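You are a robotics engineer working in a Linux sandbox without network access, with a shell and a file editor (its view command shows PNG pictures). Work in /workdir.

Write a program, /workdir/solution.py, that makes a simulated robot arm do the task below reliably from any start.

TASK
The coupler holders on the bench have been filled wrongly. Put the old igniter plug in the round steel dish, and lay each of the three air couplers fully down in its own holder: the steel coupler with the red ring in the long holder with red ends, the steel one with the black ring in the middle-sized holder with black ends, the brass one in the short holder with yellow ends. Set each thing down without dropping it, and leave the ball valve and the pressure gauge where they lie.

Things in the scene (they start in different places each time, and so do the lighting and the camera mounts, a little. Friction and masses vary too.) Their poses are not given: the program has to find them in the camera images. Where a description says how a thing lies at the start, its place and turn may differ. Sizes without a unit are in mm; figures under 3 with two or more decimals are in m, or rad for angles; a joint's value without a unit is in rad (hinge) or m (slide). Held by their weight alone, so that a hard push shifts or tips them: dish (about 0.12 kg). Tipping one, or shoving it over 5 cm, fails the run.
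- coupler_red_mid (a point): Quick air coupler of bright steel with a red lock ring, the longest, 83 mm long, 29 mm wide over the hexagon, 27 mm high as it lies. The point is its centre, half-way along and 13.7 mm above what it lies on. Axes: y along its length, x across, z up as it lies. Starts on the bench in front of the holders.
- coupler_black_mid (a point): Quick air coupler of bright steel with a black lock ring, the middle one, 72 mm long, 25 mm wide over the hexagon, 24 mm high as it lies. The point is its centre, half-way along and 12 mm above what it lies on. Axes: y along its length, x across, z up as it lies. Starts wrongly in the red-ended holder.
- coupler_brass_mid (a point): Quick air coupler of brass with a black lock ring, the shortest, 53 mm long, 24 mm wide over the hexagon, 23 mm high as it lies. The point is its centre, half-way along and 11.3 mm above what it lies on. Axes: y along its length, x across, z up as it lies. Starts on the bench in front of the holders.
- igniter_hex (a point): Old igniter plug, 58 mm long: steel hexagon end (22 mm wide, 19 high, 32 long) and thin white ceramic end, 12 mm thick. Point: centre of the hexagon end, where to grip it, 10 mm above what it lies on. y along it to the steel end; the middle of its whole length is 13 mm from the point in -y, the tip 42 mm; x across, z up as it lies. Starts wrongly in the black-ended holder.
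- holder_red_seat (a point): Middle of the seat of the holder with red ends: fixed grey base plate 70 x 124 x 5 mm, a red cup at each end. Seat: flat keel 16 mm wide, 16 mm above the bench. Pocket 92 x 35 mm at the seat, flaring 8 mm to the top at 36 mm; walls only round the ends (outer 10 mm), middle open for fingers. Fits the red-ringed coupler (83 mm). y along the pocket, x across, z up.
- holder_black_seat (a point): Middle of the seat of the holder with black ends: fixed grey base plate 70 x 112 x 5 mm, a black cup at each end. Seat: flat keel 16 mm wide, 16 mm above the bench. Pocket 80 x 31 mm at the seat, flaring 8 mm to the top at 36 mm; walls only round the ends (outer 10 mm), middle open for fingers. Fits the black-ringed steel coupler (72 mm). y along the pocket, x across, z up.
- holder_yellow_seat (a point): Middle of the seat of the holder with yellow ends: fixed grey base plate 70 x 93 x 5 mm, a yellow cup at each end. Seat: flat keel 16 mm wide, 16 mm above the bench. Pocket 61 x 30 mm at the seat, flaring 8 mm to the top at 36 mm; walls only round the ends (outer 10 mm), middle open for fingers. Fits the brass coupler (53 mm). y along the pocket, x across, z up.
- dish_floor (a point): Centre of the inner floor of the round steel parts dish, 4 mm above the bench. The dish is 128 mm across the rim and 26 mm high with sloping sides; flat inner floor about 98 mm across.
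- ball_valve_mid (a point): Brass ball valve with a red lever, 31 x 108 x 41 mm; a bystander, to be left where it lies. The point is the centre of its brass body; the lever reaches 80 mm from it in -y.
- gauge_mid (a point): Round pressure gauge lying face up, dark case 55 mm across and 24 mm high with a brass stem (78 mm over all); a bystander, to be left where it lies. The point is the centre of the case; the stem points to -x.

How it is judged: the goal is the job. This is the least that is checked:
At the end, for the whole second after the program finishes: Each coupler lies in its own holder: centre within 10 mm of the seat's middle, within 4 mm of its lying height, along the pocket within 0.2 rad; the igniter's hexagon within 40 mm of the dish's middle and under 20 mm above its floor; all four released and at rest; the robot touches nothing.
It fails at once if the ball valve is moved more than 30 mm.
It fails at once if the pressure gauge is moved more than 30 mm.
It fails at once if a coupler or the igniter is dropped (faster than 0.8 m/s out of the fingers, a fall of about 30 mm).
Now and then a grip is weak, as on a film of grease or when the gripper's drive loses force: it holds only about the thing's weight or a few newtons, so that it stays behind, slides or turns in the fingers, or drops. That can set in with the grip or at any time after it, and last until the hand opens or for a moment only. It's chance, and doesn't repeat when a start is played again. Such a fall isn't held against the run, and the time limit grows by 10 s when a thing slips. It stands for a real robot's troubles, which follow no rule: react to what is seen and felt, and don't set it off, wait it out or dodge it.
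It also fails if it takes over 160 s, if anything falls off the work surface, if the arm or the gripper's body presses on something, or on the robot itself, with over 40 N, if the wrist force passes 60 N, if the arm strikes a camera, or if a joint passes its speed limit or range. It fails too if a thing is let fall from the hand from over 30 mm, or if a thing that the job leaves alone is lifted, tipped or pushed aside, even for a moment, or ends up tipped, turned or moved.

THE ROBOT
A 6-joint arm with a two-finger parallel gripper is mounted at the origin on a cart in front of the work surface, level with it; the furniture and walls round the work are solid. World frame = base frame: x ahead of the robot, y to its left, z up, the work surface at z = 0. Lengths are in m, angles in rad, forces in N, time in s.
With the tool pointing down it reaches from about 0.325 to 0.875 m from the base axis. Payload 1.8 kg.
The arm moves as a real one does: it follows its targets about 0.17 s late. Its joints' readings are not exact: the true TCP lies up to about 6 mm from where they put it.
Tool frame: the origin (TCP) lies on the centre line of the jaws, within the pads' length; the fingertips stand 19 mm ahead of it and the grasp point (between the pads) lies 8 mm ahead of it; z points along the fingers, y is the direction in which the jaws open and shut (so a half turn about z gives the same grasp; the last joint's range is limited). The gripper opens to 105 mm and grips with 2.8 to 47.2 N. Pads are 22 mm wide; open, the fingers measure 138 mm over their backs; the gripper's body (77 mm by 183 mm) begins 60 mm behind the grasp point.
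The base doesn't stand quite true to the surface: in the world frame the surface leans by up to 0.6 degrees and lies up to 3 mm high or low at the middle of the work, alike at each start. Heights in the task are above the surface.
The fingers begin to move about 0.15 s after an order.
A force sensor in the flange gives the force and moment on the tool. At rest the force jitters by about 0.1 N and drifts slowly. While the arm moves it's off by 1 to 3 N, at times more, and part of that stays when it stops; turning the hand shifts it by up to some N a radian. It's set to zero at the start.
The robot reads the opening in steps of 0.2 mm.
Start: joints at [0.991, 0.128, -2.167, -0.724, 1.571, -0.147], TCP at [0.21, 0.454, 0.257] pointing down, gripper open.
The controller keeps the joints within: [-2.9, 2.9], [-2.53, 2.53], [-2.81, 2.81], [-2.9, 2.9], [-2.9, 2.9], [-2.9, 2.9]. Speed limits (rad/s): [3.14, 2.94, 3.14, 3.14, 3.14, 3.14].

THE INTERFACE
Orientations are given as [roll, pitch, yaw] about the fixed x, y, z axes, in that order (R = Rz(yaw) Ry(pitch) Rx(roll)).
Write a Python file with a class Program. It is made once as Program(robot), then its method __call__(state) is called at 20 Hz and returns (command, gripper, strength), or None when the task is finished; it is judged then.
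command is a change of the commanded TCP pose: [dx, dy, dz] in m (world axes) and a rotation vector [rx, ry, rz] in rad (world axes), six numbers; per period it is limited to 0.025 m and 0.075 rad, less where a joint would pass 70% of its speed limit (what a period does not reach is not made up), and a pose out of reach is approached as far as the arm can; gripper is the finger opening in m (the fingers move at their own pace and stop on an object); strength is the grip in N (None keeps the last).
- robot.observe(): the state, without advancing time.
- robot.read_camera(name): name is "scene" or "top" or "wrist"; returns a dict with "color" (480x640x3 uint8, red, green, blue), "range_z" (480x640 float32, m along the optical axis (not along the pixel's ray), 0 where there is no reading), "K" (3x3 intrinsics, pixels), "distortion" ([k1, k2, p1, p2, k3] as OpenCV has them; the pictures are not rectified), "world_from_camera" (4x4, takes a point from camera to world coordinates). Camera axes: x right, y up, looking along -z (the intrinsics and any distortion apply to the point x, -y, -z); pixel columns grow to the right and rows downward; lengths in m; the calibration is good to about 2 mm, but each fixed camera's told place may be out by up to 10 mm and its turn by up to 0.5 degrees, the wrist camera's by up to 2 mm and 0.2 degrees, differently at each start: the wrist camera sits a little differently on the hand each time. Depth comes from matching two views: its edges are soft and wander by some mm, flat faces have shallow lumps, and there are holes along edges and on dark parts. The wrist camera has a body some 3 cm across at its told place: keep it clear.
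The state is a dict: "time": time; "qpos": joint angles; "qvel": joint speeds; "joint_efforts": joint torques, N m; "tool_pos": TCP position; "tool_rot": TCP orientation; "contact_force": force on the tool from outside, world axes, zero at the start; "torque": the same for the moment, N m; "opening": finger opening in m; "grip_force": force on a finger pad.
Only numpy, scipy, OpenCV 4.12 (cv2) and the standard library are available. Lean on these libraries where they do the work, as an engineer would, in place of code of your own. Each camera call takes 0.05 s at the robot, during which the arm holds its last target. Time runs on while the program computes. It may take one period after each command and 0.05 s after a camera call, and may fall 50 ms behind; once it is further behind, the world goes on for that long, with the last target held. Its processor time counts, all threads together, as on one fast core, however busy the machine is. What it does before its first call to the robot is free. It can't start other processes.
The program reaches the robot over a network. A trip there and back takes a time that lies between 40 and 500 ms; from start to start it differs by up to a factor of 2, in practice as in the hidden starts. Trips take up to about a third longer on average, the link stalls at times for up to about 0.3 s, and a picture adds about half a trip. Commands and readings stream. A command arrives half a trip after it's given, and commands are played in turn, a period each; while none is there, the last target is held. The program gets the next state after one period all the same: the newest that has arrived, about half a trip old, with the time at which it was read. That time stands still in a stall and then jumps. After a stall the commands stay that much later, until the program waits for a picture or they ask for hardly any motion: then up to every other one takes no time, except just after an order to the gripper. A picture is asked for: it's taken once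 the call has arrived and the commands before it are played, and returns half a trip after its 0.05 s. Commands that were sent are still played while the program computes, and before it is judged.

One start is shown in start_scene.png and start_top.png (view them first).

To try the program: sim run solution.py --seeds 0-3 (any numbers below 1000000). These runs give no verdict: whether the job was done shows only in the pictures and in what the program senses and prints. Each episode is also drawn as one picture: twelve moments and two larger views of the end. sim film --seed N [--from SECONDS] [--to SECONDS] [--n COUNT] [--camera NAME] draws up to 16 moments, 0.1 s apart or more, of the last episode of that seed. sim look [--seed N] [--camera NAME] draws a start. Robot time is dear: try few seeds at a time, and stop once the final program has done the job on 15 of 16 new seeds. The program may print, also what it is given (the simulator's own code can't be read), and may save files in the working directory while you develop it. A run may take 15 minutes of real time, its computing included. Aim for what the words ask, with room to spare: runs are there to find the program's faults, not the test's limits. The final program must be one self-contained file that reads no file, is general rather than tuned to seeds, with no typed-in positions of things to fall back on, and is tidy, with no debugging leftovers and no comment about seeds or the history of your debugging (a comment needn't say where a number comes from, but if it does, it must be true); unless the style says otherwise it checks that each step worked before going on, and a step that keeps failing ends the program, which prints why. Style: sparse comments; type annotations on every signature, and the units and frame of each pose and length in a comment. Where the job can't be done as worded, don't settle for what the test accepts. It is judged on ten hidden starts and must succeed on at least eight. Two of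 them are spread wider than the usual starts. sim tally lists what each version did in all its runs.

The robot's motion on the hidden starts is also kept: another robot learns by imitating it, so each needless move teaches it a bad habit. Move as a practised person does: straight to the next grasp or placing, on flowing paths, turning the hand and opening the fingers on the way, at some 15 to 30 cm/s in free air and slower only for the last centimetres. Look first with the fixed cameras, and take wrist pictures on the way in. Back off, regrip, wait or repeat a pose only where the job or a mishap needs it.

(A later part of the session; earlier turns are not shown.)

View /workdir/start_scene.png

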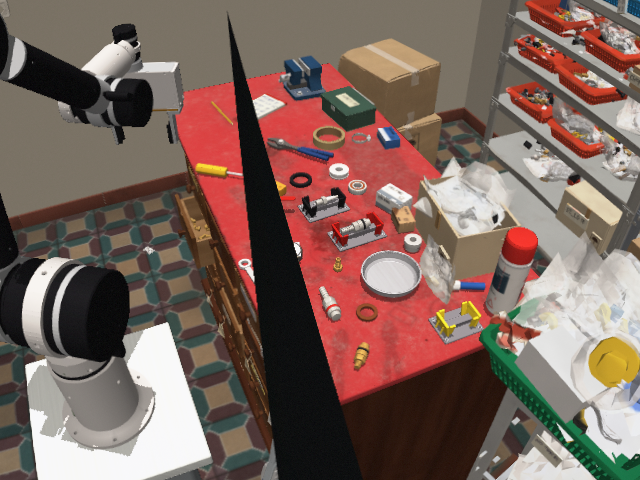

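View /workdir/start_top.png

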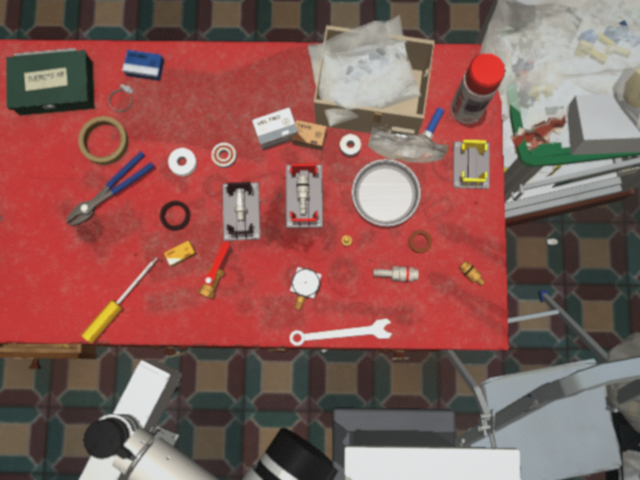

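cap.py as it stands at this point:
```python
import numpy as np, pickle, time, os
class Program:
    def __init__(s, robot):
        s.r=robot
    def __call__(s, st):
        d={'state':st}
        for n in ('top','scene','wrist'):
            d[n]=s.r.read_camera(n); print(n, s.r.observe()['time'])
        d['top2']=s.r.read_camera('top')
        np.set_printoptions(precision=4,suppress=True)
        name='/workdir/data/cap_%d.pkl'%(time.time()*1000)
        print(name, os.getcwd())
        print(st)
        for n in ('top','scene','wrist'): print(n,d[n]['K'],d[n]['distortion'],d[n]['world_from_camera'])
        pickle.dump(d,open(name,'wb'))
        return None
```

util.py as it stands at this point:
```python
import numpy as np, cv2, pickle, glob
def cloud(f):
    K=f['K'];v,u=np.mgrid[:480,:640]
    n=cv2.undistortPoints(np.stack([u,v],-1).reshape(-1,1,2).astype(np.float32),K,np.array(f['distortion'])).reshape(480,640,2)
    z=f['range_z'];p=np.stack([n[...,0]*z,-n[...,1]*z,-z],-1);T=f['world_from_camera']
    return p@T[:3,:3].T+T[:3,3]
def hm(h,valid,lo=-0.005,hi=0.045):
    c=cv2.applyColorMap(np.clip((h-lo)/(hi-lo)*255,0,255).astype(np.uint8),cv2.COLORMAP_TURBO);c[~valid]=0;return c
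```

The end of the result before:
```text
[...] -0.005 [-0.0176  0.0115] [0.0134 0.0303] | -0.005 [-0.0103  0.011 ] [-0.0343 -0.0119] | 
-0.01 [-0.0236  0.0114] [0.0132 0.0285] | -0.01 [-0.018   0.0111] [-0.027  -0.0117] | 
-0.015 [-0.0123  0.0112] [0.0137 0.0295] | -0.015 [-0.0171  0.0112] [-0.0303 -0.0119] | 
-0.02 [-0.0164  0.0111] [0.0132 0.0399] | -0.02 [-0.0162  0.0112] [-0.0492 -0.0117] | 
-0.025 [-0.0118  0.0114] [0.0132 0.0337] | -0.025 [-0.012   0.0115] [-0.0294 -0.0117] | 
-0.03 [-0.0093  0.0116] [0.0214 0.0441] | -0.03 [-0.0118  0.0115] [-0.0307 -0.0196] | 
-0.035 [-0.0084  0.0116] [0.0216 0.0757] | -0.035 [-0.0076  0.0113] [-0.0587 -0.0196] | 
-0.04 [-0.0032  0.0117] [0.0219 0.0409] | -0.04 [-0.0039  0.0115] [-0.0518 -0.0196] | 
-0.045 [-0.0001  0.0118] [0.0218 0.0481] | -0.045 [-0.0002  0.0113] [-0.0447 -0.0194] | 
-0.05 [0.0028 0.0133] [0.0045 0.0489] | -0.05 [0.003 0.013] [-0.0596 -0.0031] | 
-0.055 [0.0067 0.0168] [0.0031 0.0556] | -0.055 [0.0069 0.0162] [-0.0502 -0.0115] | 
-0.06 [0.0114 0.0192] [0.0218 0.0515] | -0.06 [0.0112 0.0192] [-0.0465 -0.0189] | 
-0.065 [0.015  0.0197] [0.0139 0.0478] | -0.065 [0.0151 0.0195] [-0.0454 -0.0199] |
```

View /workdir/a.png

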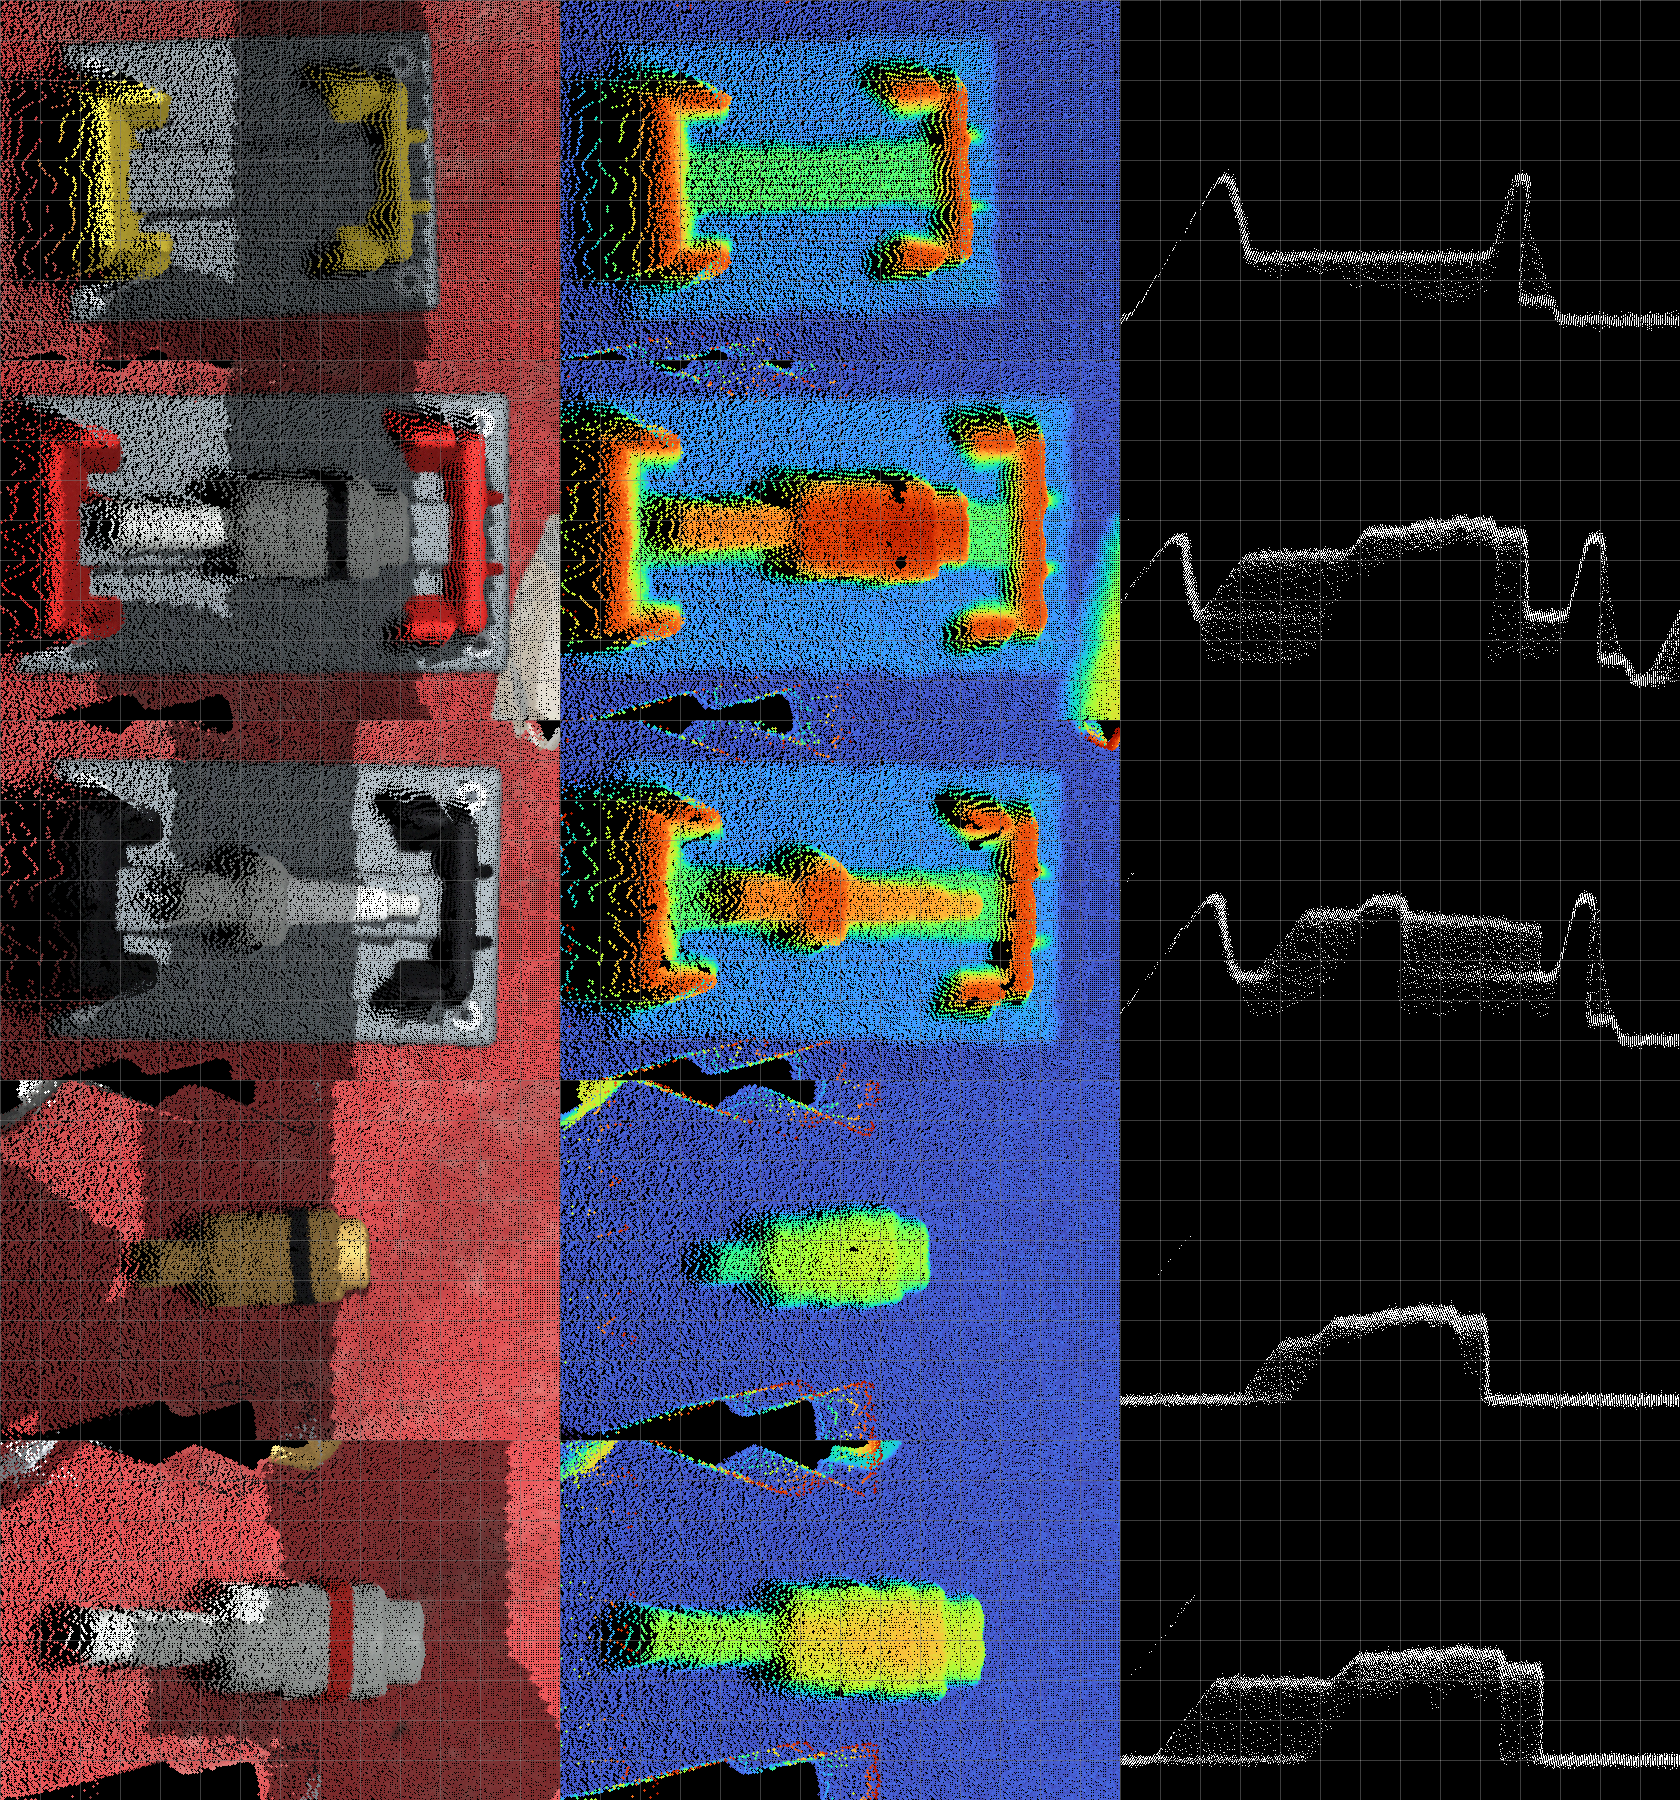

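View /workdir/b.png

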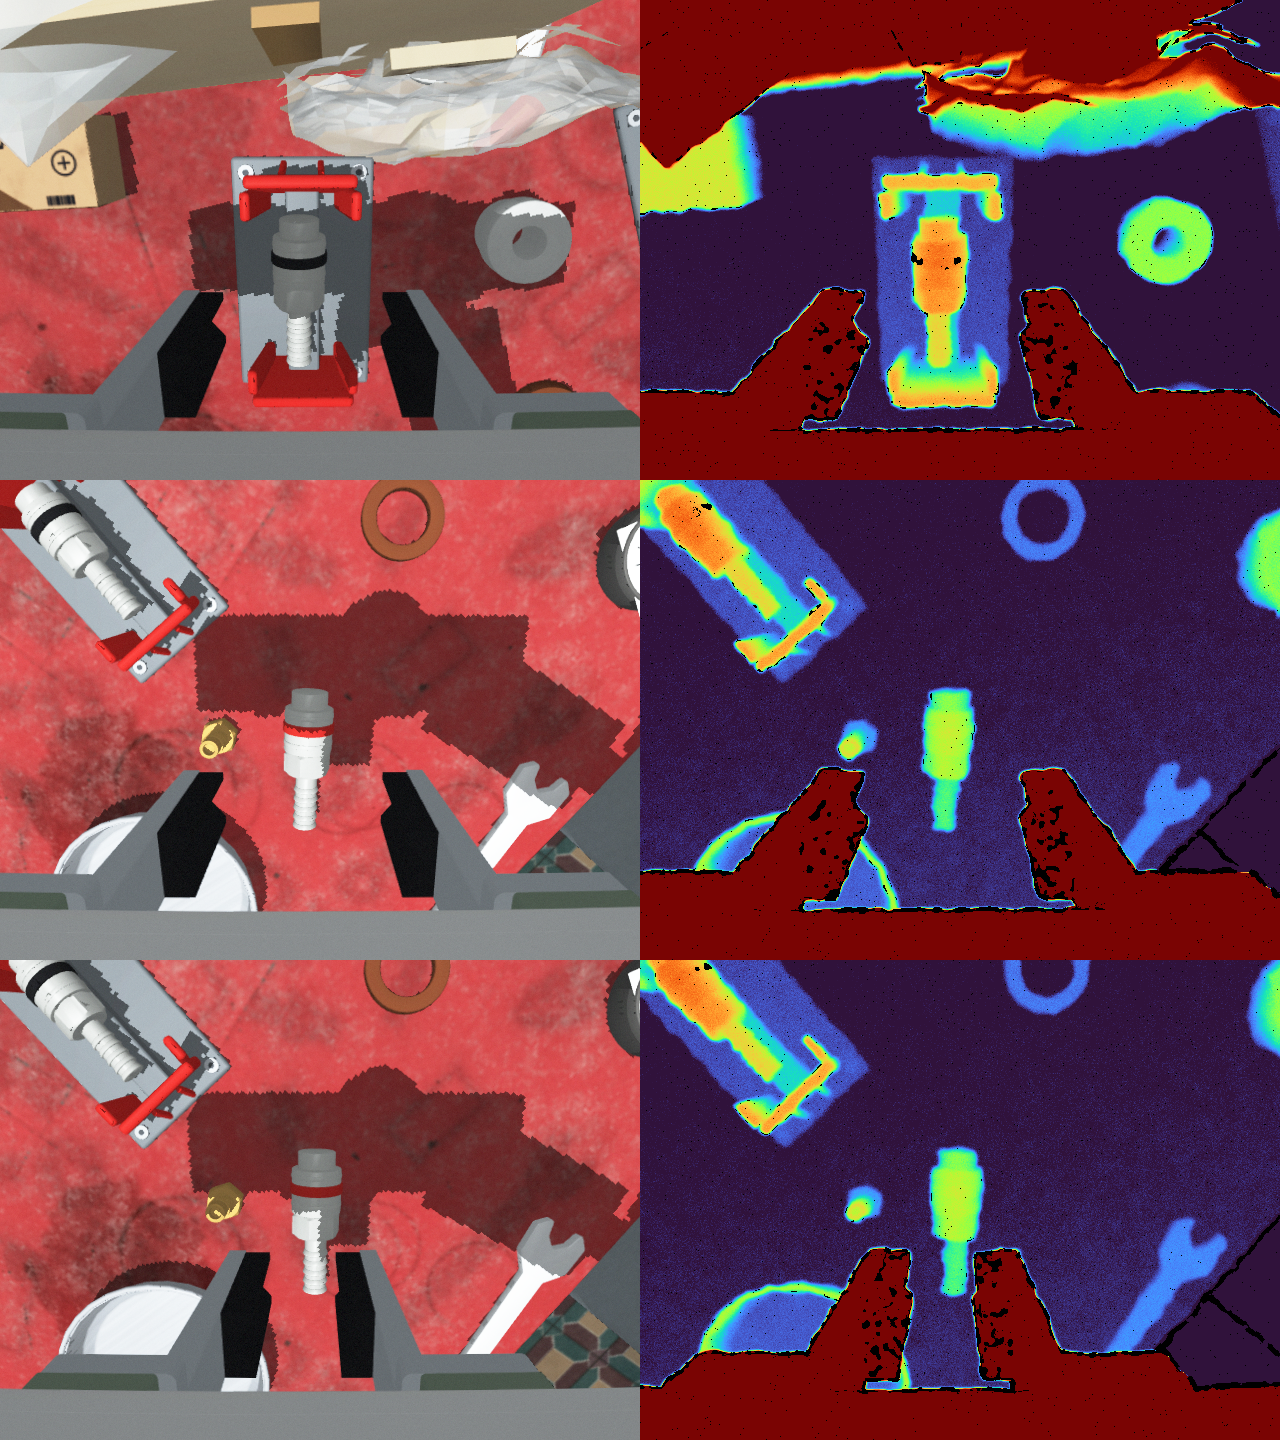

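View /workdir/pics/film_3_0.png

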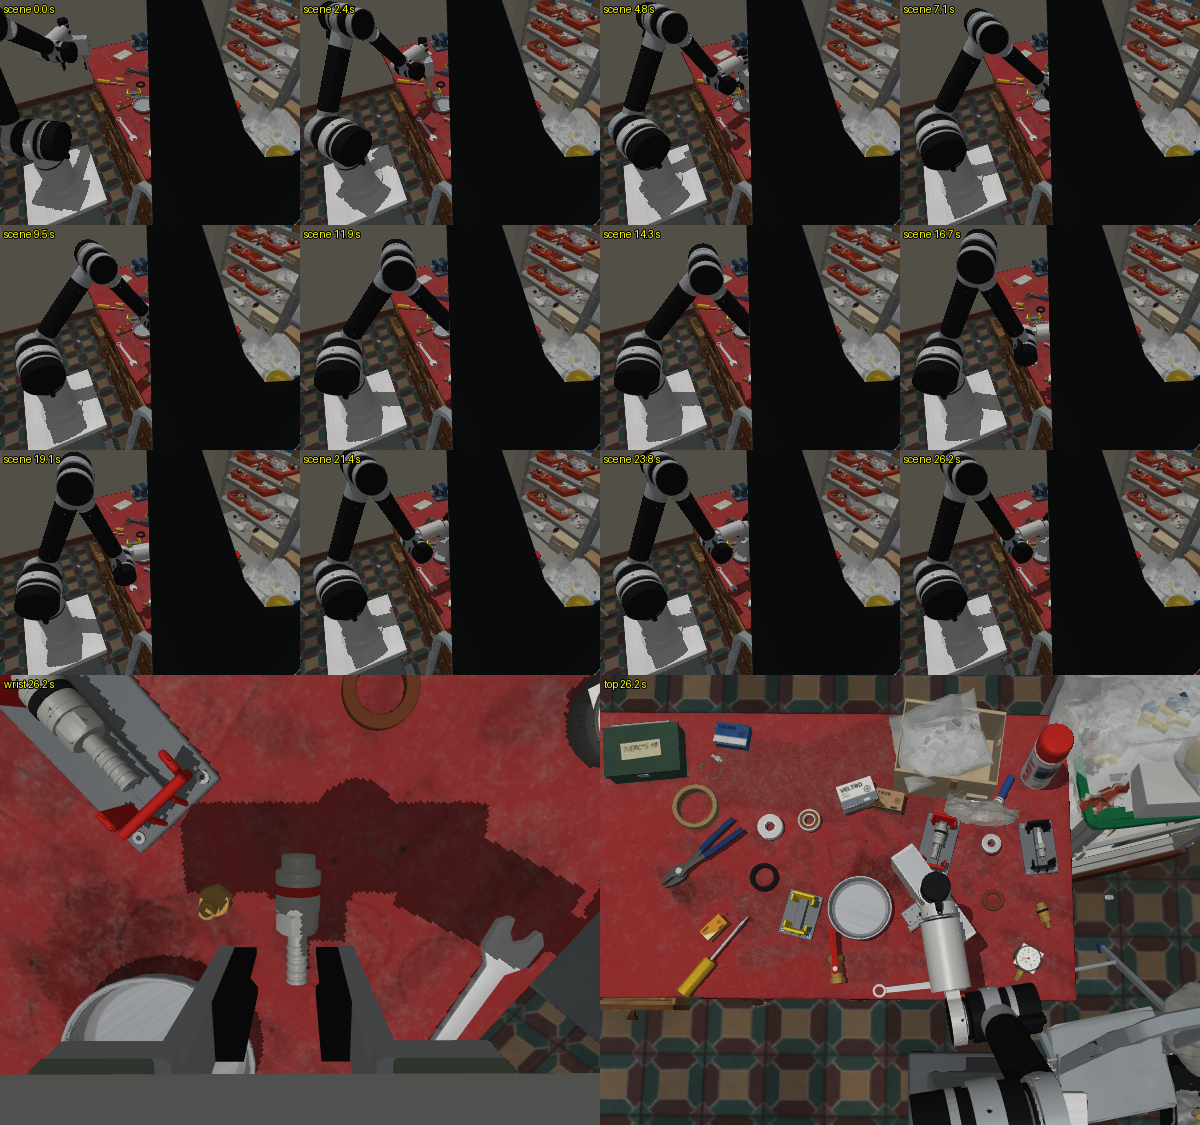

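```bash
cd /workdir; cat > cap.py <<'E'
import pickle, time
class Program:
    def __init__(s, robot): s.r=robot
    def __call__(s, st):
        d={'state':st,'top':s.r.read_camera('top'),'wrist':s.r.read_camera('wrist')}
        name='data/cap_%d.pkl'%(time.time()*1000);print(name)
        pickle.dump(d,open(name,'wb'))
E
sim run cap.py --seeds 2-17 | grep -E "^seed|data/" | paste - -; python3 -c "
from util import *
from scipy.spatial.transform import Rotation as R
np.set_printoptions(precision=4,suppress=True,linewidth=200)
for fn in sorted(glob.glob('data/cap*')):
  d=pickle.load(open(fn,'rb'));f=d['wrist'];st=d['state'];Q=(cloud(f)-st['tool_pos'])@R.from_euler('xyz',st['tool_rot']).as_matrix()
  print(*[np.median(Q[a:a+8,300:340].reshape(-1,3),0) for a in (440,470)])
log,pics=pickle.load(open('data/survey.pkl','rb'))
out=[]
for fs in ([p[1] for p in pics],[pickle.load(open(sorted(glob.glob('data/cap*'))[0],'rb'))['top']]):
  H=np.zeros((300,450))
  for f in fs:
    ok=f['range_z']>0
    if len(fs)>1: ok[280:]=0
    P=cloud(f)[ok];i=((.9-P[:,0])/.002).astype(int);j=((.55-P[:,1])/.002).astype(int);m=(i>=0)&(i<300)&(j>=0)&(j<450)
    np.maximum.at(H,(i[m],j[m]),P[m,2])
  c=hm(H,H>-1,0,.2);c[::50]=128;c[:,25::50]=128;out.append(cv2.resize(c,None,fx=2.5,fy=2.5,interpolation=0))
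cv2.imwrite('a.png',np.vstack(out))
"
```

View /workdir/a.png

```text
seed 2: ran (2.07 s)	    data/cap_1799216600377.pkl
seed 3: ran (2.1 s)	    data/cap_1799216600050.pkl
seed 4: ran (2.23 s)	    data/cap_1799216600256.pkl
seed 5: ran (2.27 s)	    data/cap_1799216600345.pkl
seed 6: ran (1.92 s)	    data/cap_1799216603907.pkl
seed 7: ran (2.21 s)	    data/cap_1799216604491.pkl
seed 8: ran (2.05 s)	    data/cap_1799216605114.pkl
seed 9: ran (2.34 s)	    data/cap_1799216605143.pkl
seed 10: ran (1.97 s)	    data/cap_1799216607555.pkl
seed 11: ran (2.21 s)	    data/cap_1799216608650.pkl
seed 12: ran (2.17 s)	    data/cap_1799216608847.pkl
seed 13: ran (2.09 s)	    data/cap_1799216609344.pkl
seed 14: ran (1.97 s)	    data/cap_1799216611867.pkl
seed 15: ran (2.14 s)	    data/cap_1799216613533.pkl
seed 16: ran (2.21 s)	    data/cap_1799216613563.pkl
seed 17: ran (1.97 s)	    data/cap_1799216613570.pkl
[ 0.0219  0.0067 -0.0763] [ 0.0218  0.0066 -0.0823]
[ 0.0218  0.0067 -0.0763] [ 0.022   0.0066 -0.0826]
[ 0.0227  0.0067 -0.0772] [ 0.0228  0.0066 -0.0834]
[ 0.0228  0.0067 -0.0774] [ 0.0227  0.0066 -0.0834]
[ 0.0239  0.0066 -0.0786] [ 0.0238  0.0066 -0.0845]
[ 0.0208  0.0067 -0.075 ] [ 0.0211  0.0066 -0.0817]
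[ 0.0227  0.0066 -0.0773] [ 0.0226  0.0066 -0.0833]
[ 0.0228  0.0066 -0.0774] [ 0.0229  0.0066 -0.0836]
[ 0.0219  0.0067 -0.0763] [ 0.022   0.0066 -0.0825]
[ 0.0222  0.0066 -0.0767] [ 0.0223  0.0066 -0.0828]
[ 0.0212  0.0067 -0.0755] [ 0.0212  0.0066 -0.0818]
[ 0.0208  0.0067 -0.0751] [ 0.021   0.0066 -0.0815]
[ 0.0234  0.0067 -0.078 ] [ 0.0233  0.0066 -0.084 ]
[ 0.0224  0.0067 -0.0769] [ 0.0224  0.0066 -0.083 ]
[ 0.0217  0.0066 -0.0762] [ 0.0218  0.0066 -0.0823]
[ 0.0231  0.0066 -0.0777] [ 0.0233  0.0066 -0.084 ]
[ 0.0219  0.0067 -0.0764] [ 0.0218  0.0066 -0.0824]
[ 0.0239  0.0066 -0.0787] [ 0.0238  0.0066 -0.0846]
```

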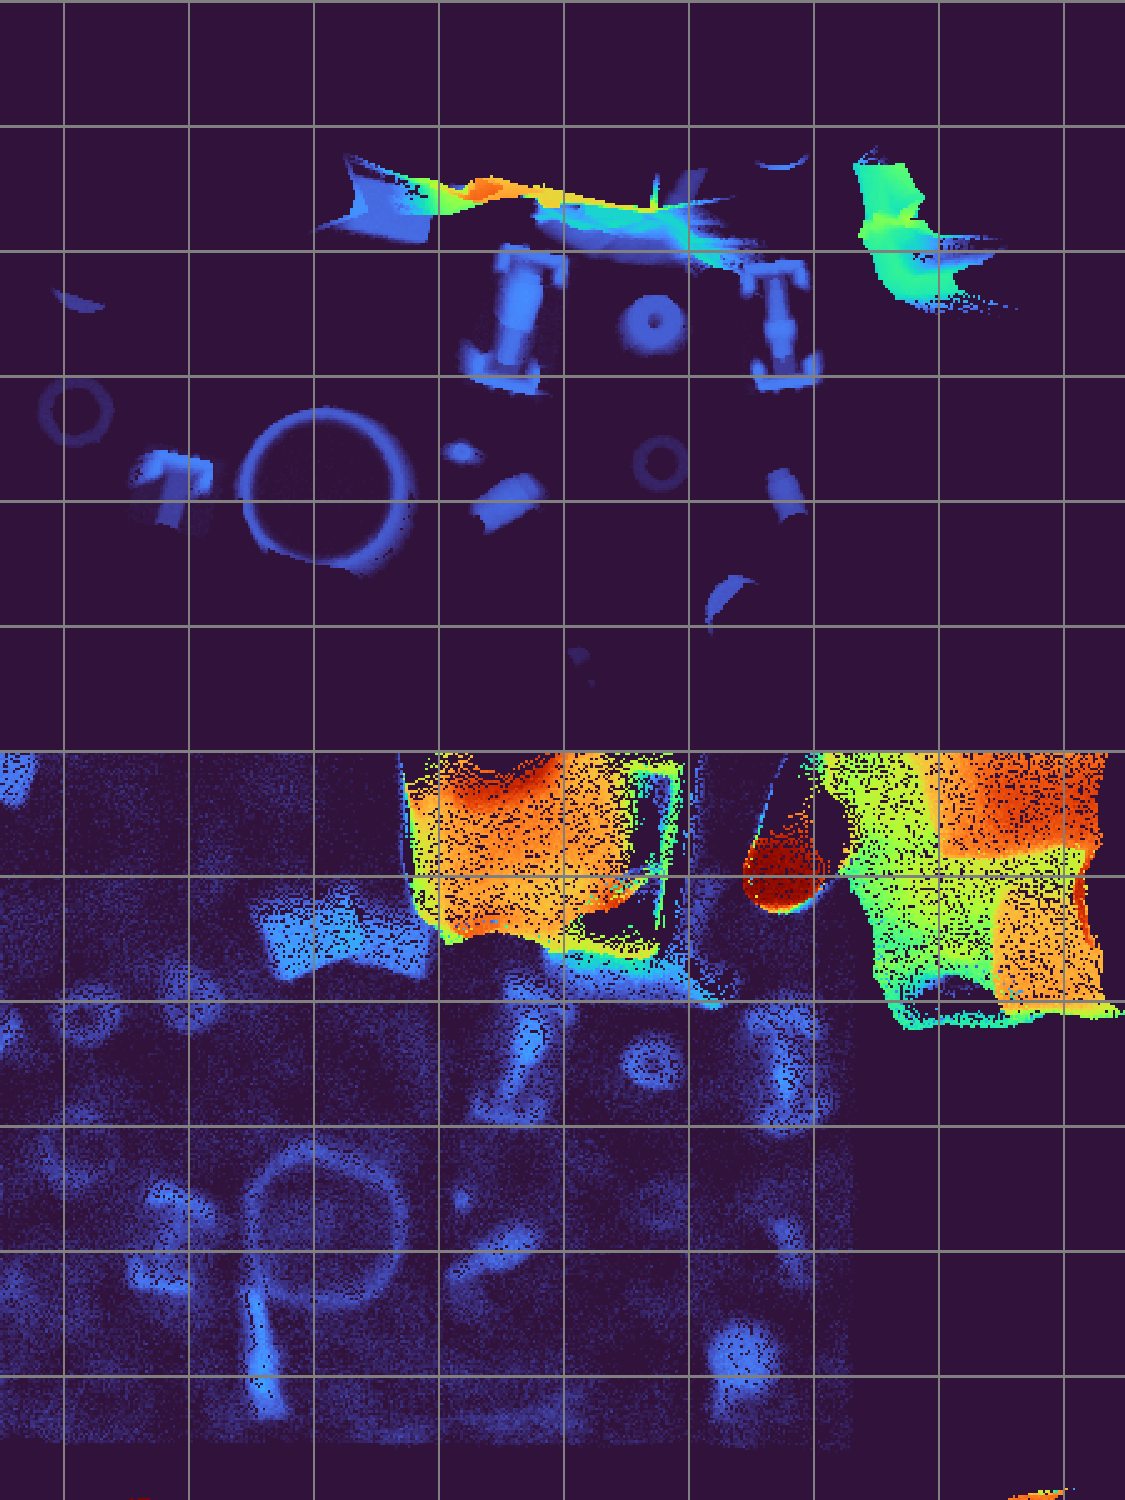

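```bash
cd /workdir; cat > vision.py <<'E'
"""Put the igniter plug in the dish and each air coupler in its own holder.

Lengths are in m, angles in rad, forces in N and times in s. A pose is
[x, y, z, yaw, pitch, roll] with R = Rz(yaw) Ry(pitch) Rx(roll). Poses and points
are in the world frame unless a comment says otherwise. The own frame of a part or
holder has x along its length and z up. The hand frame sits at the TCP, with x
towards the wrist camera, y along the jaws' travel and z from the fingertips up.
"""
from __future__ import annotations

from dataclasses import dataclass
from typing import Any, Callable, Generator, Sequence

import cv2
import numpy as np
from scipy.optimize import least_squares
from scipy.spatial import cKDTree
from scipy.spatial.transform import Rotation

Array = np.ndarray
Command = tuple[Array, float, float]
Steps = Generator[Command, None, Any]
# Groups of (feature, height above the bench in m, xy points in the own frame in m).
Pattern = list[tuple[str, float, Array]]

cv2.setNumThreads(1)

# Hand geometry, m, hand frame.
TIP_DEPTH = 0.019
PAD_HALF_WIDTH = 0.011
FINGER_THICKNESS = 0.0165
BODY_START = 0.052
BODY_HALF_SIZE = (0.0385, 0.0915)

# Heights above the bench, m.
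PLATE_TOP = 0.005
SEAT_TOP = 0.016
CUP_TOP = 0.036
DISH_FLOOR = 0.004
DISH_TOP = 0.026

# Half sizes, m, own frame.
PLATE_HALF_WIDTH = 0.035
KEEL_HALF_WIDTH = 0.008
DISH_RADIUS = 0.064
DISH_FLOOR_RADIUS = 0.049


def rotation(pose: Array) -> Rotation:
    return Rotation.from_euler("ZYX", pose[3:])


def to_local(pose: Array, points: Array) -> Array:
    return (points - pose[:3]) @ rotation(pose).as_matrix()


def to_world(pose: Array, points: Array) -> Array:
    return rotation(pose).apply(points) + pose[:3]


def compose(outer: Array, inner: Array) -> Array:
    return np.r_[to_world(outer, inner[:3]), (rotation(outer) * rotation(inner)).as_euler("ZYX")]


def inverse(pose: Array) -> Array:
    return np.r_[to_local(pose, np.zeros(3)), rotation(pose).inv().as_euler("ZYX")]


def nearest_half_turn(yaw: float, reference: float) -> float:
    return reference + (yaw - reference + np.pi / 2) % np.pi - np.pi / 2


def ramp(values: Array, zero_at: float, one_at: float) -> Array:
    return np.clip((values - zero_at) / (one_at - zero_at), 0, 1)


def grid(xs: Sequence[float], ys: Sequence[float]) -> Array:
    return np.stack(np.meshgrid(xs, ys, indexing="ij"), -1).reshape(-1, 2)


def span(half: float, step: float) -> Array:
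    count = round(half / step)
    return np.arange(-count, count + 1) * step


def mirrored(*pieces: Array) -> Array:
    points = np.vstack(pieces)
    return np.vstack([points * signs for signs in ((1, 1), (1, -1), (-1, 1), (-1, -1))])


def circles(*radii: float) -> Array:
    angles = np.linspace(0, 2 * np.pi, 24, endpoint=False)
    return np.vstack([radius * np.c_[np.cos(angles), np.sin(angles)] for radius in radii])


@dataclass(frozen=True)
class Holder:
    name: str
    colour: str
    half_length: float  # of the pocket at the seat, m
    half_width: float  # of the pocket at the seat, m
    floor: float = SEAT_TOP  # m above the bench

    def pattern(self) -> Pattern:
        def outline(margin: float) -> Array:
            x, y = self.half_length + 0.016 + margin, PLATE_HALF_WIDTH + margin
            return mirrored(grid(np.linspace(0.005, x - 0.006, 6), [y]), grid([x], [0.02, 0.028]))

        cups = mirrored(grid([self.half_length + 0.006], [0.003, 0.009, 0.015]),
                        grid([self.half_length - 0.004], [self.half_width + 0.006]))
        return [("grey", PLATE_TOP, np.vstack([outline(-0.001), outline(-0.004)])),
                ("red", PLATE_TOP, np.vstack([outline(0.001), outline(0.004)])),
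                (self.colour, CUP_TOP - 0.002, cups),
                ("raised", CUP_TOP - 0.002, cups)]

    def covers(self, local: Array) -> Array:
        """Which points (m, own frame, origin on the bench) belong to the holder."""
        x, y, z = abs(local[:, 0]), abs(local[:, 1]), local[:, 2]
        flare = 0.2 * (z - SEAT_TOP) - 0.002
        cup = (x > self.half_length + flare) | ((x > self.half_length - 0.018) & (y > self.half_width + flare))
        keel = (y < KEEL_HALF_WIDTH + 0.004) & (z < SEAT_TOP + 0.003)
        on_plate = (x < self.half_length + 0.022) & (y < PLATE_HALF_WIDTH + 0.003)
        return on_plate & ((z < PLATE_TOP + 0.003) | keel | (cup & (z < CUP_TOP + 0.003)))


@dataclass(frozen=True)
class Dish:
    name: str
    floor: float = DISH_FLOOR  # m above the bench

    def pattern(self) -> Pattern:
        return [("grey", DISH_TOP, circles(0.03, DISH_RADIUS - 0.004, DISH_RADIUS - 0.001)),
                ("red", DISH_TOP, circles(DISH_RADIUS + 0.001, DISH_RADIUS + 0.005)),
                ("raised", DISH_TOP, circles(DISH_RADIUS - 0.003)),
                ("low", DISH_FLOOR, circles(0.015, 0.035))]

    def covers(self, local: Array) -> Array:
        """Which points (m, own frame, origin on the bench) belong to the dish."""
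        radius = np.hypot(local[:, 0], local[:, 1])
        top = np.interp(radius, [DISH_FLOOR_RADIUS - 0.003, DISH_RADIUS - 0.007], [DISH_FLOOR, DISH_TOP])
        return (radius < DISH_RADIUS + 0.005) & (local[:, 2] < top + 0.003)


Fixture = Holder | Dish


@dataclass(frozen=True)
class Part:
    name: str
    colour: str
    ends: tuple[float, ...]  # x where its round sections begin and end, m, own frame
    radii: tuple[float, ...]  # of those sections, m
    axis_height: float  # above what it lies on, m
    width: float  # between the pads, m
    grip_x: float  # m, own frame
    ring_colour: str | None = None
    ring_x: float = 0.0  # m, own frame

    def stations(self, count: int) -> tuple[Array, Array]:
        """Evenly spread x (m, own frame) and the radius there (m)."""
        xs = np.linspace(self.ends[0] + 0.003, self.ends[-1] - 0.003, count)
        return xs, np.array(self.radii)[np.searchsorted(self.ends, xs) - 1]

    def outline(self, margin: float) -> Array:
        xs, radii = self.stations(10)
        tips = grid([self.ends[0] - margin, self.ends[-1] + margin], [-0.003, 0.003])
        return np.vstack([np.c_[xs, radii + margin], np.c_[xs, -radii - margin], tips])

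    def pattern(self) -> Pattern:
        groups = [(self.colour, self.axis_height, self.outline(-0.004)),
                  ("red", self.axis_height, self.outline(0.004)),
                  ("raised", self.axis_height, grid(self.grip_x + span(0.008, 0.004), [0]))]
        if self.ring_colour:
            ring = grid([self.ring_x], span(0.006, 0.003))
            groups.append((self.ring_colour + " ring", 1.8 * self.axis_height, ring))
        return groups

    def distance(self, local: Array) -> Array:
        """Signed distance (m) of points (m, own frame) from the surface."""
        ends = np.array(self.ends)
        along = np.maximum(ends[:-1] - local[:, :1], local[:, :1] - ends[1:])
        across = np.hypot(local[:, 1:2], local[:, 2:]) - self.radii
        outside = np.hypot(np.maximum(along, 0), np.maximum(across, 0))
        sunk = np.where(along <= 0, np.minimum(across, 0), 0)
        beyond_tips = np.maximum(ends[0] - local[:, 0], local[:, 0] - ends[-1])
        return np.maximum((outside + sunk).min(1), beyond_tips)


DISH = Dish("dish")
RED_HOLDER = Holder("red holder", "red", 0.046, 0.0175)
BLACK_HOLDER = Holder("black holder", "black", 0.040, 0.0155)
YELLOW_HOLDER = Holder("yellow holder", "yellow", 0.0305, 0.015)

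IGNITER = Part("igniter", "grey", (-0.042, -0.028, -0.008, 0.002, 0.016),
               (0.004, 0.0055, 0.010, 0.006), 0.010, 0.022, -0.002)
RED_COUPLER = Part("red-ringed coupler", "grey", (-0.0415, -0.0055, 0.005, 0.0315, 0.0415),
                   (0.006, 0.013, 0.0137, 0.0105), 0.0137, 0.029, 0.007, "red", 0.021)
BLACK_COUPLER = Part("black-ringed coupler", "grey", (-0.036, -0.005, 0.004, 0.028, 0.036),
                     (0.005, 0.011, 0.012, 0.009), 0.012, 0.025, 0.006, "black", 0.0185)
BRASS_COUPLER = Part("brass coupler", "yellow", (-0.0265, -0.0125, -0.004, 0.0187, 0.0265),
                     (0.005, 0.0105, 0.0113, 0.0087), 0.0113, 0.024, 0.001, "black", 0.010)

# (part, the holder it starts in, where it belongs); each job frees the next one's holder.
JOBS = ((IGNITER, BLACK_HOLDER, DISH), (BLACK_COUPLER, RED_HOLDER, BLACK_HOLDER),
        (RED_COUPLER, None, RED_HOLDER), (BRASS_COUPLER, None, YELLOW_HOLDER))


class Lens:
    """A camera's intrinsics and the rays of its pixels (camera frame, unit depth)."""

    def __init__(self, frame: dict[str, Any]) -> None:
        self.matrix = np.array(frame["K"], float)
        self.distortion = np.array(frame["distortion"], float)
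        x, y = cv2.initInverseRectificationMap(self.matrix, self.distortion, np.eye(3), np.eye(3),
                                               frame["range_z"].shape[::-1], cv2.CV_32FC1)
        self.rays = np.dstack([x, y, np.ones_like(x)])


class View:
    """One picture as world points, with the bench plane and per-pixel features in 0..1."""

    def __init__(self, frame: dict[str, Any], lens: Lens) -> None:
        self.lens = lens
        camera = np.array(frame["world_from_camera"])
        self.eye = camera[:3, 3]
        self.axes = camera[:3, :3] * [1, -1, -1]
        self.depth = frame["range_z"]
        self.valid = self.depth > 0
        self.points = cv2.transform(lens.rays * self.depth[..., None], np.c_[self.axes, self.eye])

        red, green, blue = cv2.split(frame["color"].astype(np.float32))
        value = np.maximum(np.maximum(red, green), blue) + 8
        redness, yellowness = (red - green) / value, (np.minimum(red, green) - blue) / value
        is_yellow = ramp(yellowness, 0.12, 0.28)
        is_red = ramp(redness, 0.15, 0.4) * (1 - is_yellow)
        self.plane = self.fit_bench(self.points[::6, ::6][(self.valid & (is_red > 0.9))[::6, ::6]])
        self.height = self.points[..., 2] - self.bench(self.points)
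        height = self.smoothed(self.height, 5)
        closed = cv2.morphologyEx(value, cv2.MORPH_CLOSE, np.ones((7, 7), np.uint8))
        self.features = {
            "red": is_red, "yellow": is_yellow, "grey": 1 - is_red - is_yellow,
            "black": ramp(value, 110, 65),
            "red ring": ramp(redness, 0.03, 0.25), "black ring": ramp(value / closed, 0.95, 0.7),
            "raised": ramp(height, 0.003, 0.010) * ramp(height, 0.07, 0.05),
            "low": ramp(abs(height), 0.02, 0.012)}
        self.hidden = np.zeros_like(self.valid)

    @staticmethod
    def fit_bench(points: Array) -> Array:
        """(a, b, c) of the bench plane z = a x + b y + c."""
        points = points[abs(points[:, 2]) < 0.03].astype(float)
        if len(points) < 100:
            raise Failure("the bench is not in the picture")
        design = np.c_[points[:, :2], np.ones(len(points))]
        error = abs(points[:, 2] - np.median(points[:, 2]))
        for _ in range(4):
            near = error <= 3 * np.median(error)
            plane = np.linalg.lstsq(design[near], points[near, 2], rcond=None)[0]
            error = abs(design @ plane - points[:, 2])
        return plane.astype(np.float32)

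    def bench(self, points: Array) -> Array:
        return points[..., 0] * self.plane[0] + points[..., 1] * self.plane[1] + self.plane[2]

    def smoothed(self, image: Array, size: int) -> Array:
        weight = self.valid.astype(np.float32)
        return cv2.blur(image * weight, (size, size)) / np.maximum(cv2.blur(weight, (size, size)), 1e-3)

    def pixels(self, points: Array) -> Array:
        local = (points - self.eye) @ self.axes
        return cv2.projectPoints(local, np.zeros(3), np.zeros(3), self.lens.matrix, self.lens.distortion)[0][:, 0]

    def plan_view(self, feature: str, height: float, corner: Array, cell: float, size: int) -> Array:
        """The feature on a plane `height` above the bench, indexed [x, y] from `corner`."""
        origin = np.r_[corner, self.bench(corner) + height] - self.eye
        steps = cell * np.array([[0, 1], [1, 0], self.plane[1::-1]])
        to_camera = self.axes.T @ np.c_[steps, origin]
        maps = cv2.initUndistortRectifyMap(self.lens.matrix, self.lens.distortion, np.linalg.inv(to_camera),
                                           np.eye(3), (size, size), cv2.CV_32FC1)
        image = np.where(self.hidden, np.float32(0.5), self.features[feature])
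        return cv2.GaussianBlur(cv2.remap(image, *maps, cv2.INTER_LINEAR, borderValue=0.5), (3, 3), 0.6)

    def match(self, pattern: Pattern, spots: Array, yaws: Array, cell: float,
              count: int = 1) -> list[tuple[float, Array]]:
        """The best (score, pose on the bench) of a pattern, from xy spots 4 mm apart."""
        corner = spots.min(0) - 0.095
        size = int((np.ptp(spots, axis=0).max() + 0.19) / cell)
        layers = [(self.plan_view(feature, height, corner, cell, size), points / cell)
                  for feature, height, points in pattern]

        def best_yaws(places: Array, turns: Array) -> tuple[Array, Array]:
            centres = ((places - corner) / cell).astype(np.float32)
            scores = np.ones((len(turns), len(places)))
            for row, turn in zip(scores, turns):
                matrix = np.array([[np.cos(turn), -np.sin(turn)], [np.sin(turn), np.cos(turn)]])
                for layer, points in layers:
                    x, y = (matrix @ points.T).astype(np.float32)
                    row *= cv2.remap(layer, centres[:, 1:] + y, centres[:, :1] + x, cv2.INTER_LINEAR).mean(1)
            return scores.max(0) ** (1 / len(layers)), turns[scores.argmax(0)]

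        coarse, coarse_yaws = best_yaws(spots, yaws)
        found = []
        for _ in range(count):
            place, yaw = spots[coarse.argmax()], coarse_yaws[coarse.argmax()]
            coarse[np.linalg.norm(spots - place, axis=1) < 0.03] = 0
            for step in (0.0015, 0.0006, 0.0002):
                places = place + grid(span(3 * step, step), span(3 * step, step))
                scores, turns = best_yaws(places, yaw + 25 * span(3 * step, step))
                place, yaw = places[scores.argmax()], turns[scores.argmax()]
            found.append((scores.max(), np.r_[place, self.bench(place), yaw, 0, 0]))
        return sorted(found, key=lambda match: -match[0])

    def survey(self, thing: Fixture | Part) -> list[tuple[float, Array]]:
        """The likeliest (score, pose on the bench) of a thing anywhere within reach."""
        step, size = 0.004, 450  # m, cells
        corner = np.array([0.0, -step * size / 2])
        is_part = isinstance(thing, Part)
        likely = self.plan_view(thing.colour if is_part else "grey", SEAT_TOP, corner, step, size) > 0.4
        likely &= self.plan_view("low" if thing is DISH else "raised", SEAT_TOP, corner, step, size) > 0.55
        if isinstance(thing, Holder):
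            likely = cv2.dilate(likely.astype(np.uint8), np.ones((3, 3), np.uint8)) > 0
        spots = corner + step * np.argwhere(likely)
        spots = spots[abs(np.linalg.norm(spots, axis=1) - 0.6) < 0.275]
        if not len(spots):
            return []
        yaws = span(0 if thing is DISH else np.pi if is_part else np.pi / 2, np.pi / 18)
        return self.match(thing.pattern(), spots, yaws, 0.002, 3)


class Failure(Exception):
    """The job cannot be carried on."""
E
cat > t1.py <<'E'
from util import *
from vision import *
import time
tiles=[]
for fn in sorted(glob.glob('data/cap*')):
    f=pickle.load(open(fn,'rb'))['top'];t=time.process_time();v=View(f,Lens(f));t1=time.process_time();im=f['color'][...,::-1].copy();s=''
    for th in (DISH,RED_HOLDER,BLACK_HOLDER,YELLOW_HOLDER,RED_COUPLER,BRASS_COUPLER):
        m=v.survey(th);s+=' | %s %.2f %.2f'%(th.name[:6],m[0][0],m[1][0])
        a,b=v.pixels(to_world(m[0][1],np.array([[0,0,.015],[.04,0,.015]]))).astype(int)
        cv2.arrowedLine(im,a,b,(0,255,0));cv2.putText(im,th.name[:5],a+[8,0],0,.45,(255,255,0))
    print('%.2f %.2f'%(t1-t,time.process_time()-t1),s);tiles.append(im[100:360,130:530])
cv2.imwrite('a.png',np.vstack([np.hstack(tiles[i:i+3]) for i in range(0,18,3)]))
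log,pics=pickle.load(open('data/survey.pkl','rb'))
f=[p[1] for p in pics if p[0]=='k'][0];v=View(f,Lens(f));P=v.points[:280][v.valid[:280]];H=v.height[:280][v.valid[:280]]
for x in np.arange(.65,.74,.01): print(round(x,2),[int(1000*np.max(H[(abs(P[:,0]-x)<.005)&(abs(P[:,1]-y)<.005)],initial=0)) for y in np.arange(-.13,-.21,-.01)])
E
python3 t1.py
```

View /workdir/a.png

```text
0.06 0.38  | dish 0.87 0.65 | red ho 0.90 0.67 | black  0.91 0.51 | yellow 0.91 0.53 | red-ri 0.96 0.81 | brass  0.96 0.77
0.06 0.38  | dish 0.89 0.66 | red ho 0.88 0.66 | black  0.91 0.50 | yellow 0.89 0.60 | red-ri 0.97 0.82 | brass  0.95 0.77
0.05 0.38  | dish 0.84 0.63 | red ho 0.91 0.66 | black  0.88 0.47 | yellow 0.90 0.52 | red-ri 0.97 0.82 | brass  0.94 0.75
0.05 0.38  | dish 0.86 0.62 | red ho 0.89 0.66 | black  0.90 0.48 | yellow 0.91 0.54 | red-ri 0.97 0.81 | brass  0.96 0.75
0.05 0.36  | dish 0.85 0.61 | red ho 0.89 0.66 | black  0.90 0.57 | yellow 0.90 0.55 | red-ri 0.97 0.82 | brass  0.96 0.77
0.05 0.36  | dish 0.81 0.63 | red ho 0.91 0.67 | black  0.90 0.50 | yellow 0.90 0.55 | red-ri 0.94 0.81 | brass  0.96 0.78
0.05 0.39  | dish 0.85 0.65 | red ho 0.90 0.67 | black  0.85 0.49 | yellow 0.90 0.48 | red-ri 0.97 0.83 | brass  0.94 0.77
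0.05 0.38  | dish 0.89 0.63 | red ho 0.91 0.69 | black  0.91 0.54 | yellow 0.89 0.54 | red-ri 0.97 0.82 | brass  0.95 0.79
0.05 0.38  | dish 0.85 0.60 | red ho 0.91 0.69 | black  0.90 0.57 | yellow 0.91 0.56 | red-ri 0.97 0.83 | brass  0.96 0.75
0.05 0.38  | dish 0.87 0.58 | red ho 0.88 0.68 | black  0.89 0.62 | yellow 0.91 0.54 | red-ri 0.97 0.82 | brass  0.94 0.80
0.05 0.37  | dish 0.90 0.61 | red ho 0.91 0.63 | black  0.84 0.44 | yellow 0.89 0.51 | red-ri 0.96 0.82 | brass  0.95 0.77
0.05 0.38  | dish 0.85 0.62 | red ho 0.90 0.67 | black  0.90 0.53 | yellow 0.90 0.61 | red-ri 0.96 0.83 | brass  0.97 0.74
0.05 0.38  | dish 0.87 0.60 | red ho 0.91 0.67 | black  0.90 0.50 | yellow 0.91 0.53 | red-ri 0.97 0.81 | brass  0.95 0.76
0.05 0.36  | dish 0.83 0.60 | red ho 0.89 0.68 | black  0.86 0.56 | yellow 0.90 0.59 | red-ri 0.96 0.83 | brass  0.95 0.74
0.05 0.36  | dish 0.87 0.60 | red ho 0.89 0.67 | black  0.89 0.52 | yellow 0.90 0.53 | red-ri 0.97 0.82 | brass  0.96 0.79
0.05 0.37  | dish 0.89 0.65 | red ho 0.91 0.71 | black  0.84 0.50 | yellow 0.91 0.51 | red-ri 0.97 0.82 | brass  0.95 0.75
0.05 0.38  | dish 0.84 0.63 | red ho 0.91 0.72 | black  0.86 0.50 | yellow 0.88 0.54 | red-ri 0.96 0.81 | brass  0.95 0.81
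0.05 0.37  | dish 0.86 0.65 | red ho 0.90 0.70 | black  0.89 0.55 | yellow 0.89 0.53 | red-ri 0.97 0.82 | brass  0.96 0.76
0.65 [2, 1, 0, 0, 0, 0, 38, 41]
0.66 [1, 2, 0, 0, 73, 76, 75, 74]
0.67 [2, 1, 0, 79, 81, 82, 82, 81]
0.68 [1, 1, 77, 82, 83, 83, 83, 82]
0.69 [2, 1, 78, 82, 83, 73, 57, 61]
0.7 [1, 80, 83, 83, 82, 68, 64, 49]
0.71 [1, 94, 88, 88, 81, 78, 85, 83]
0.72 [2, 94, 99, 99, 104, 105, 91, 0]
0.73 [1, 78, 98, 97, 103, 103, 0, 0]
```

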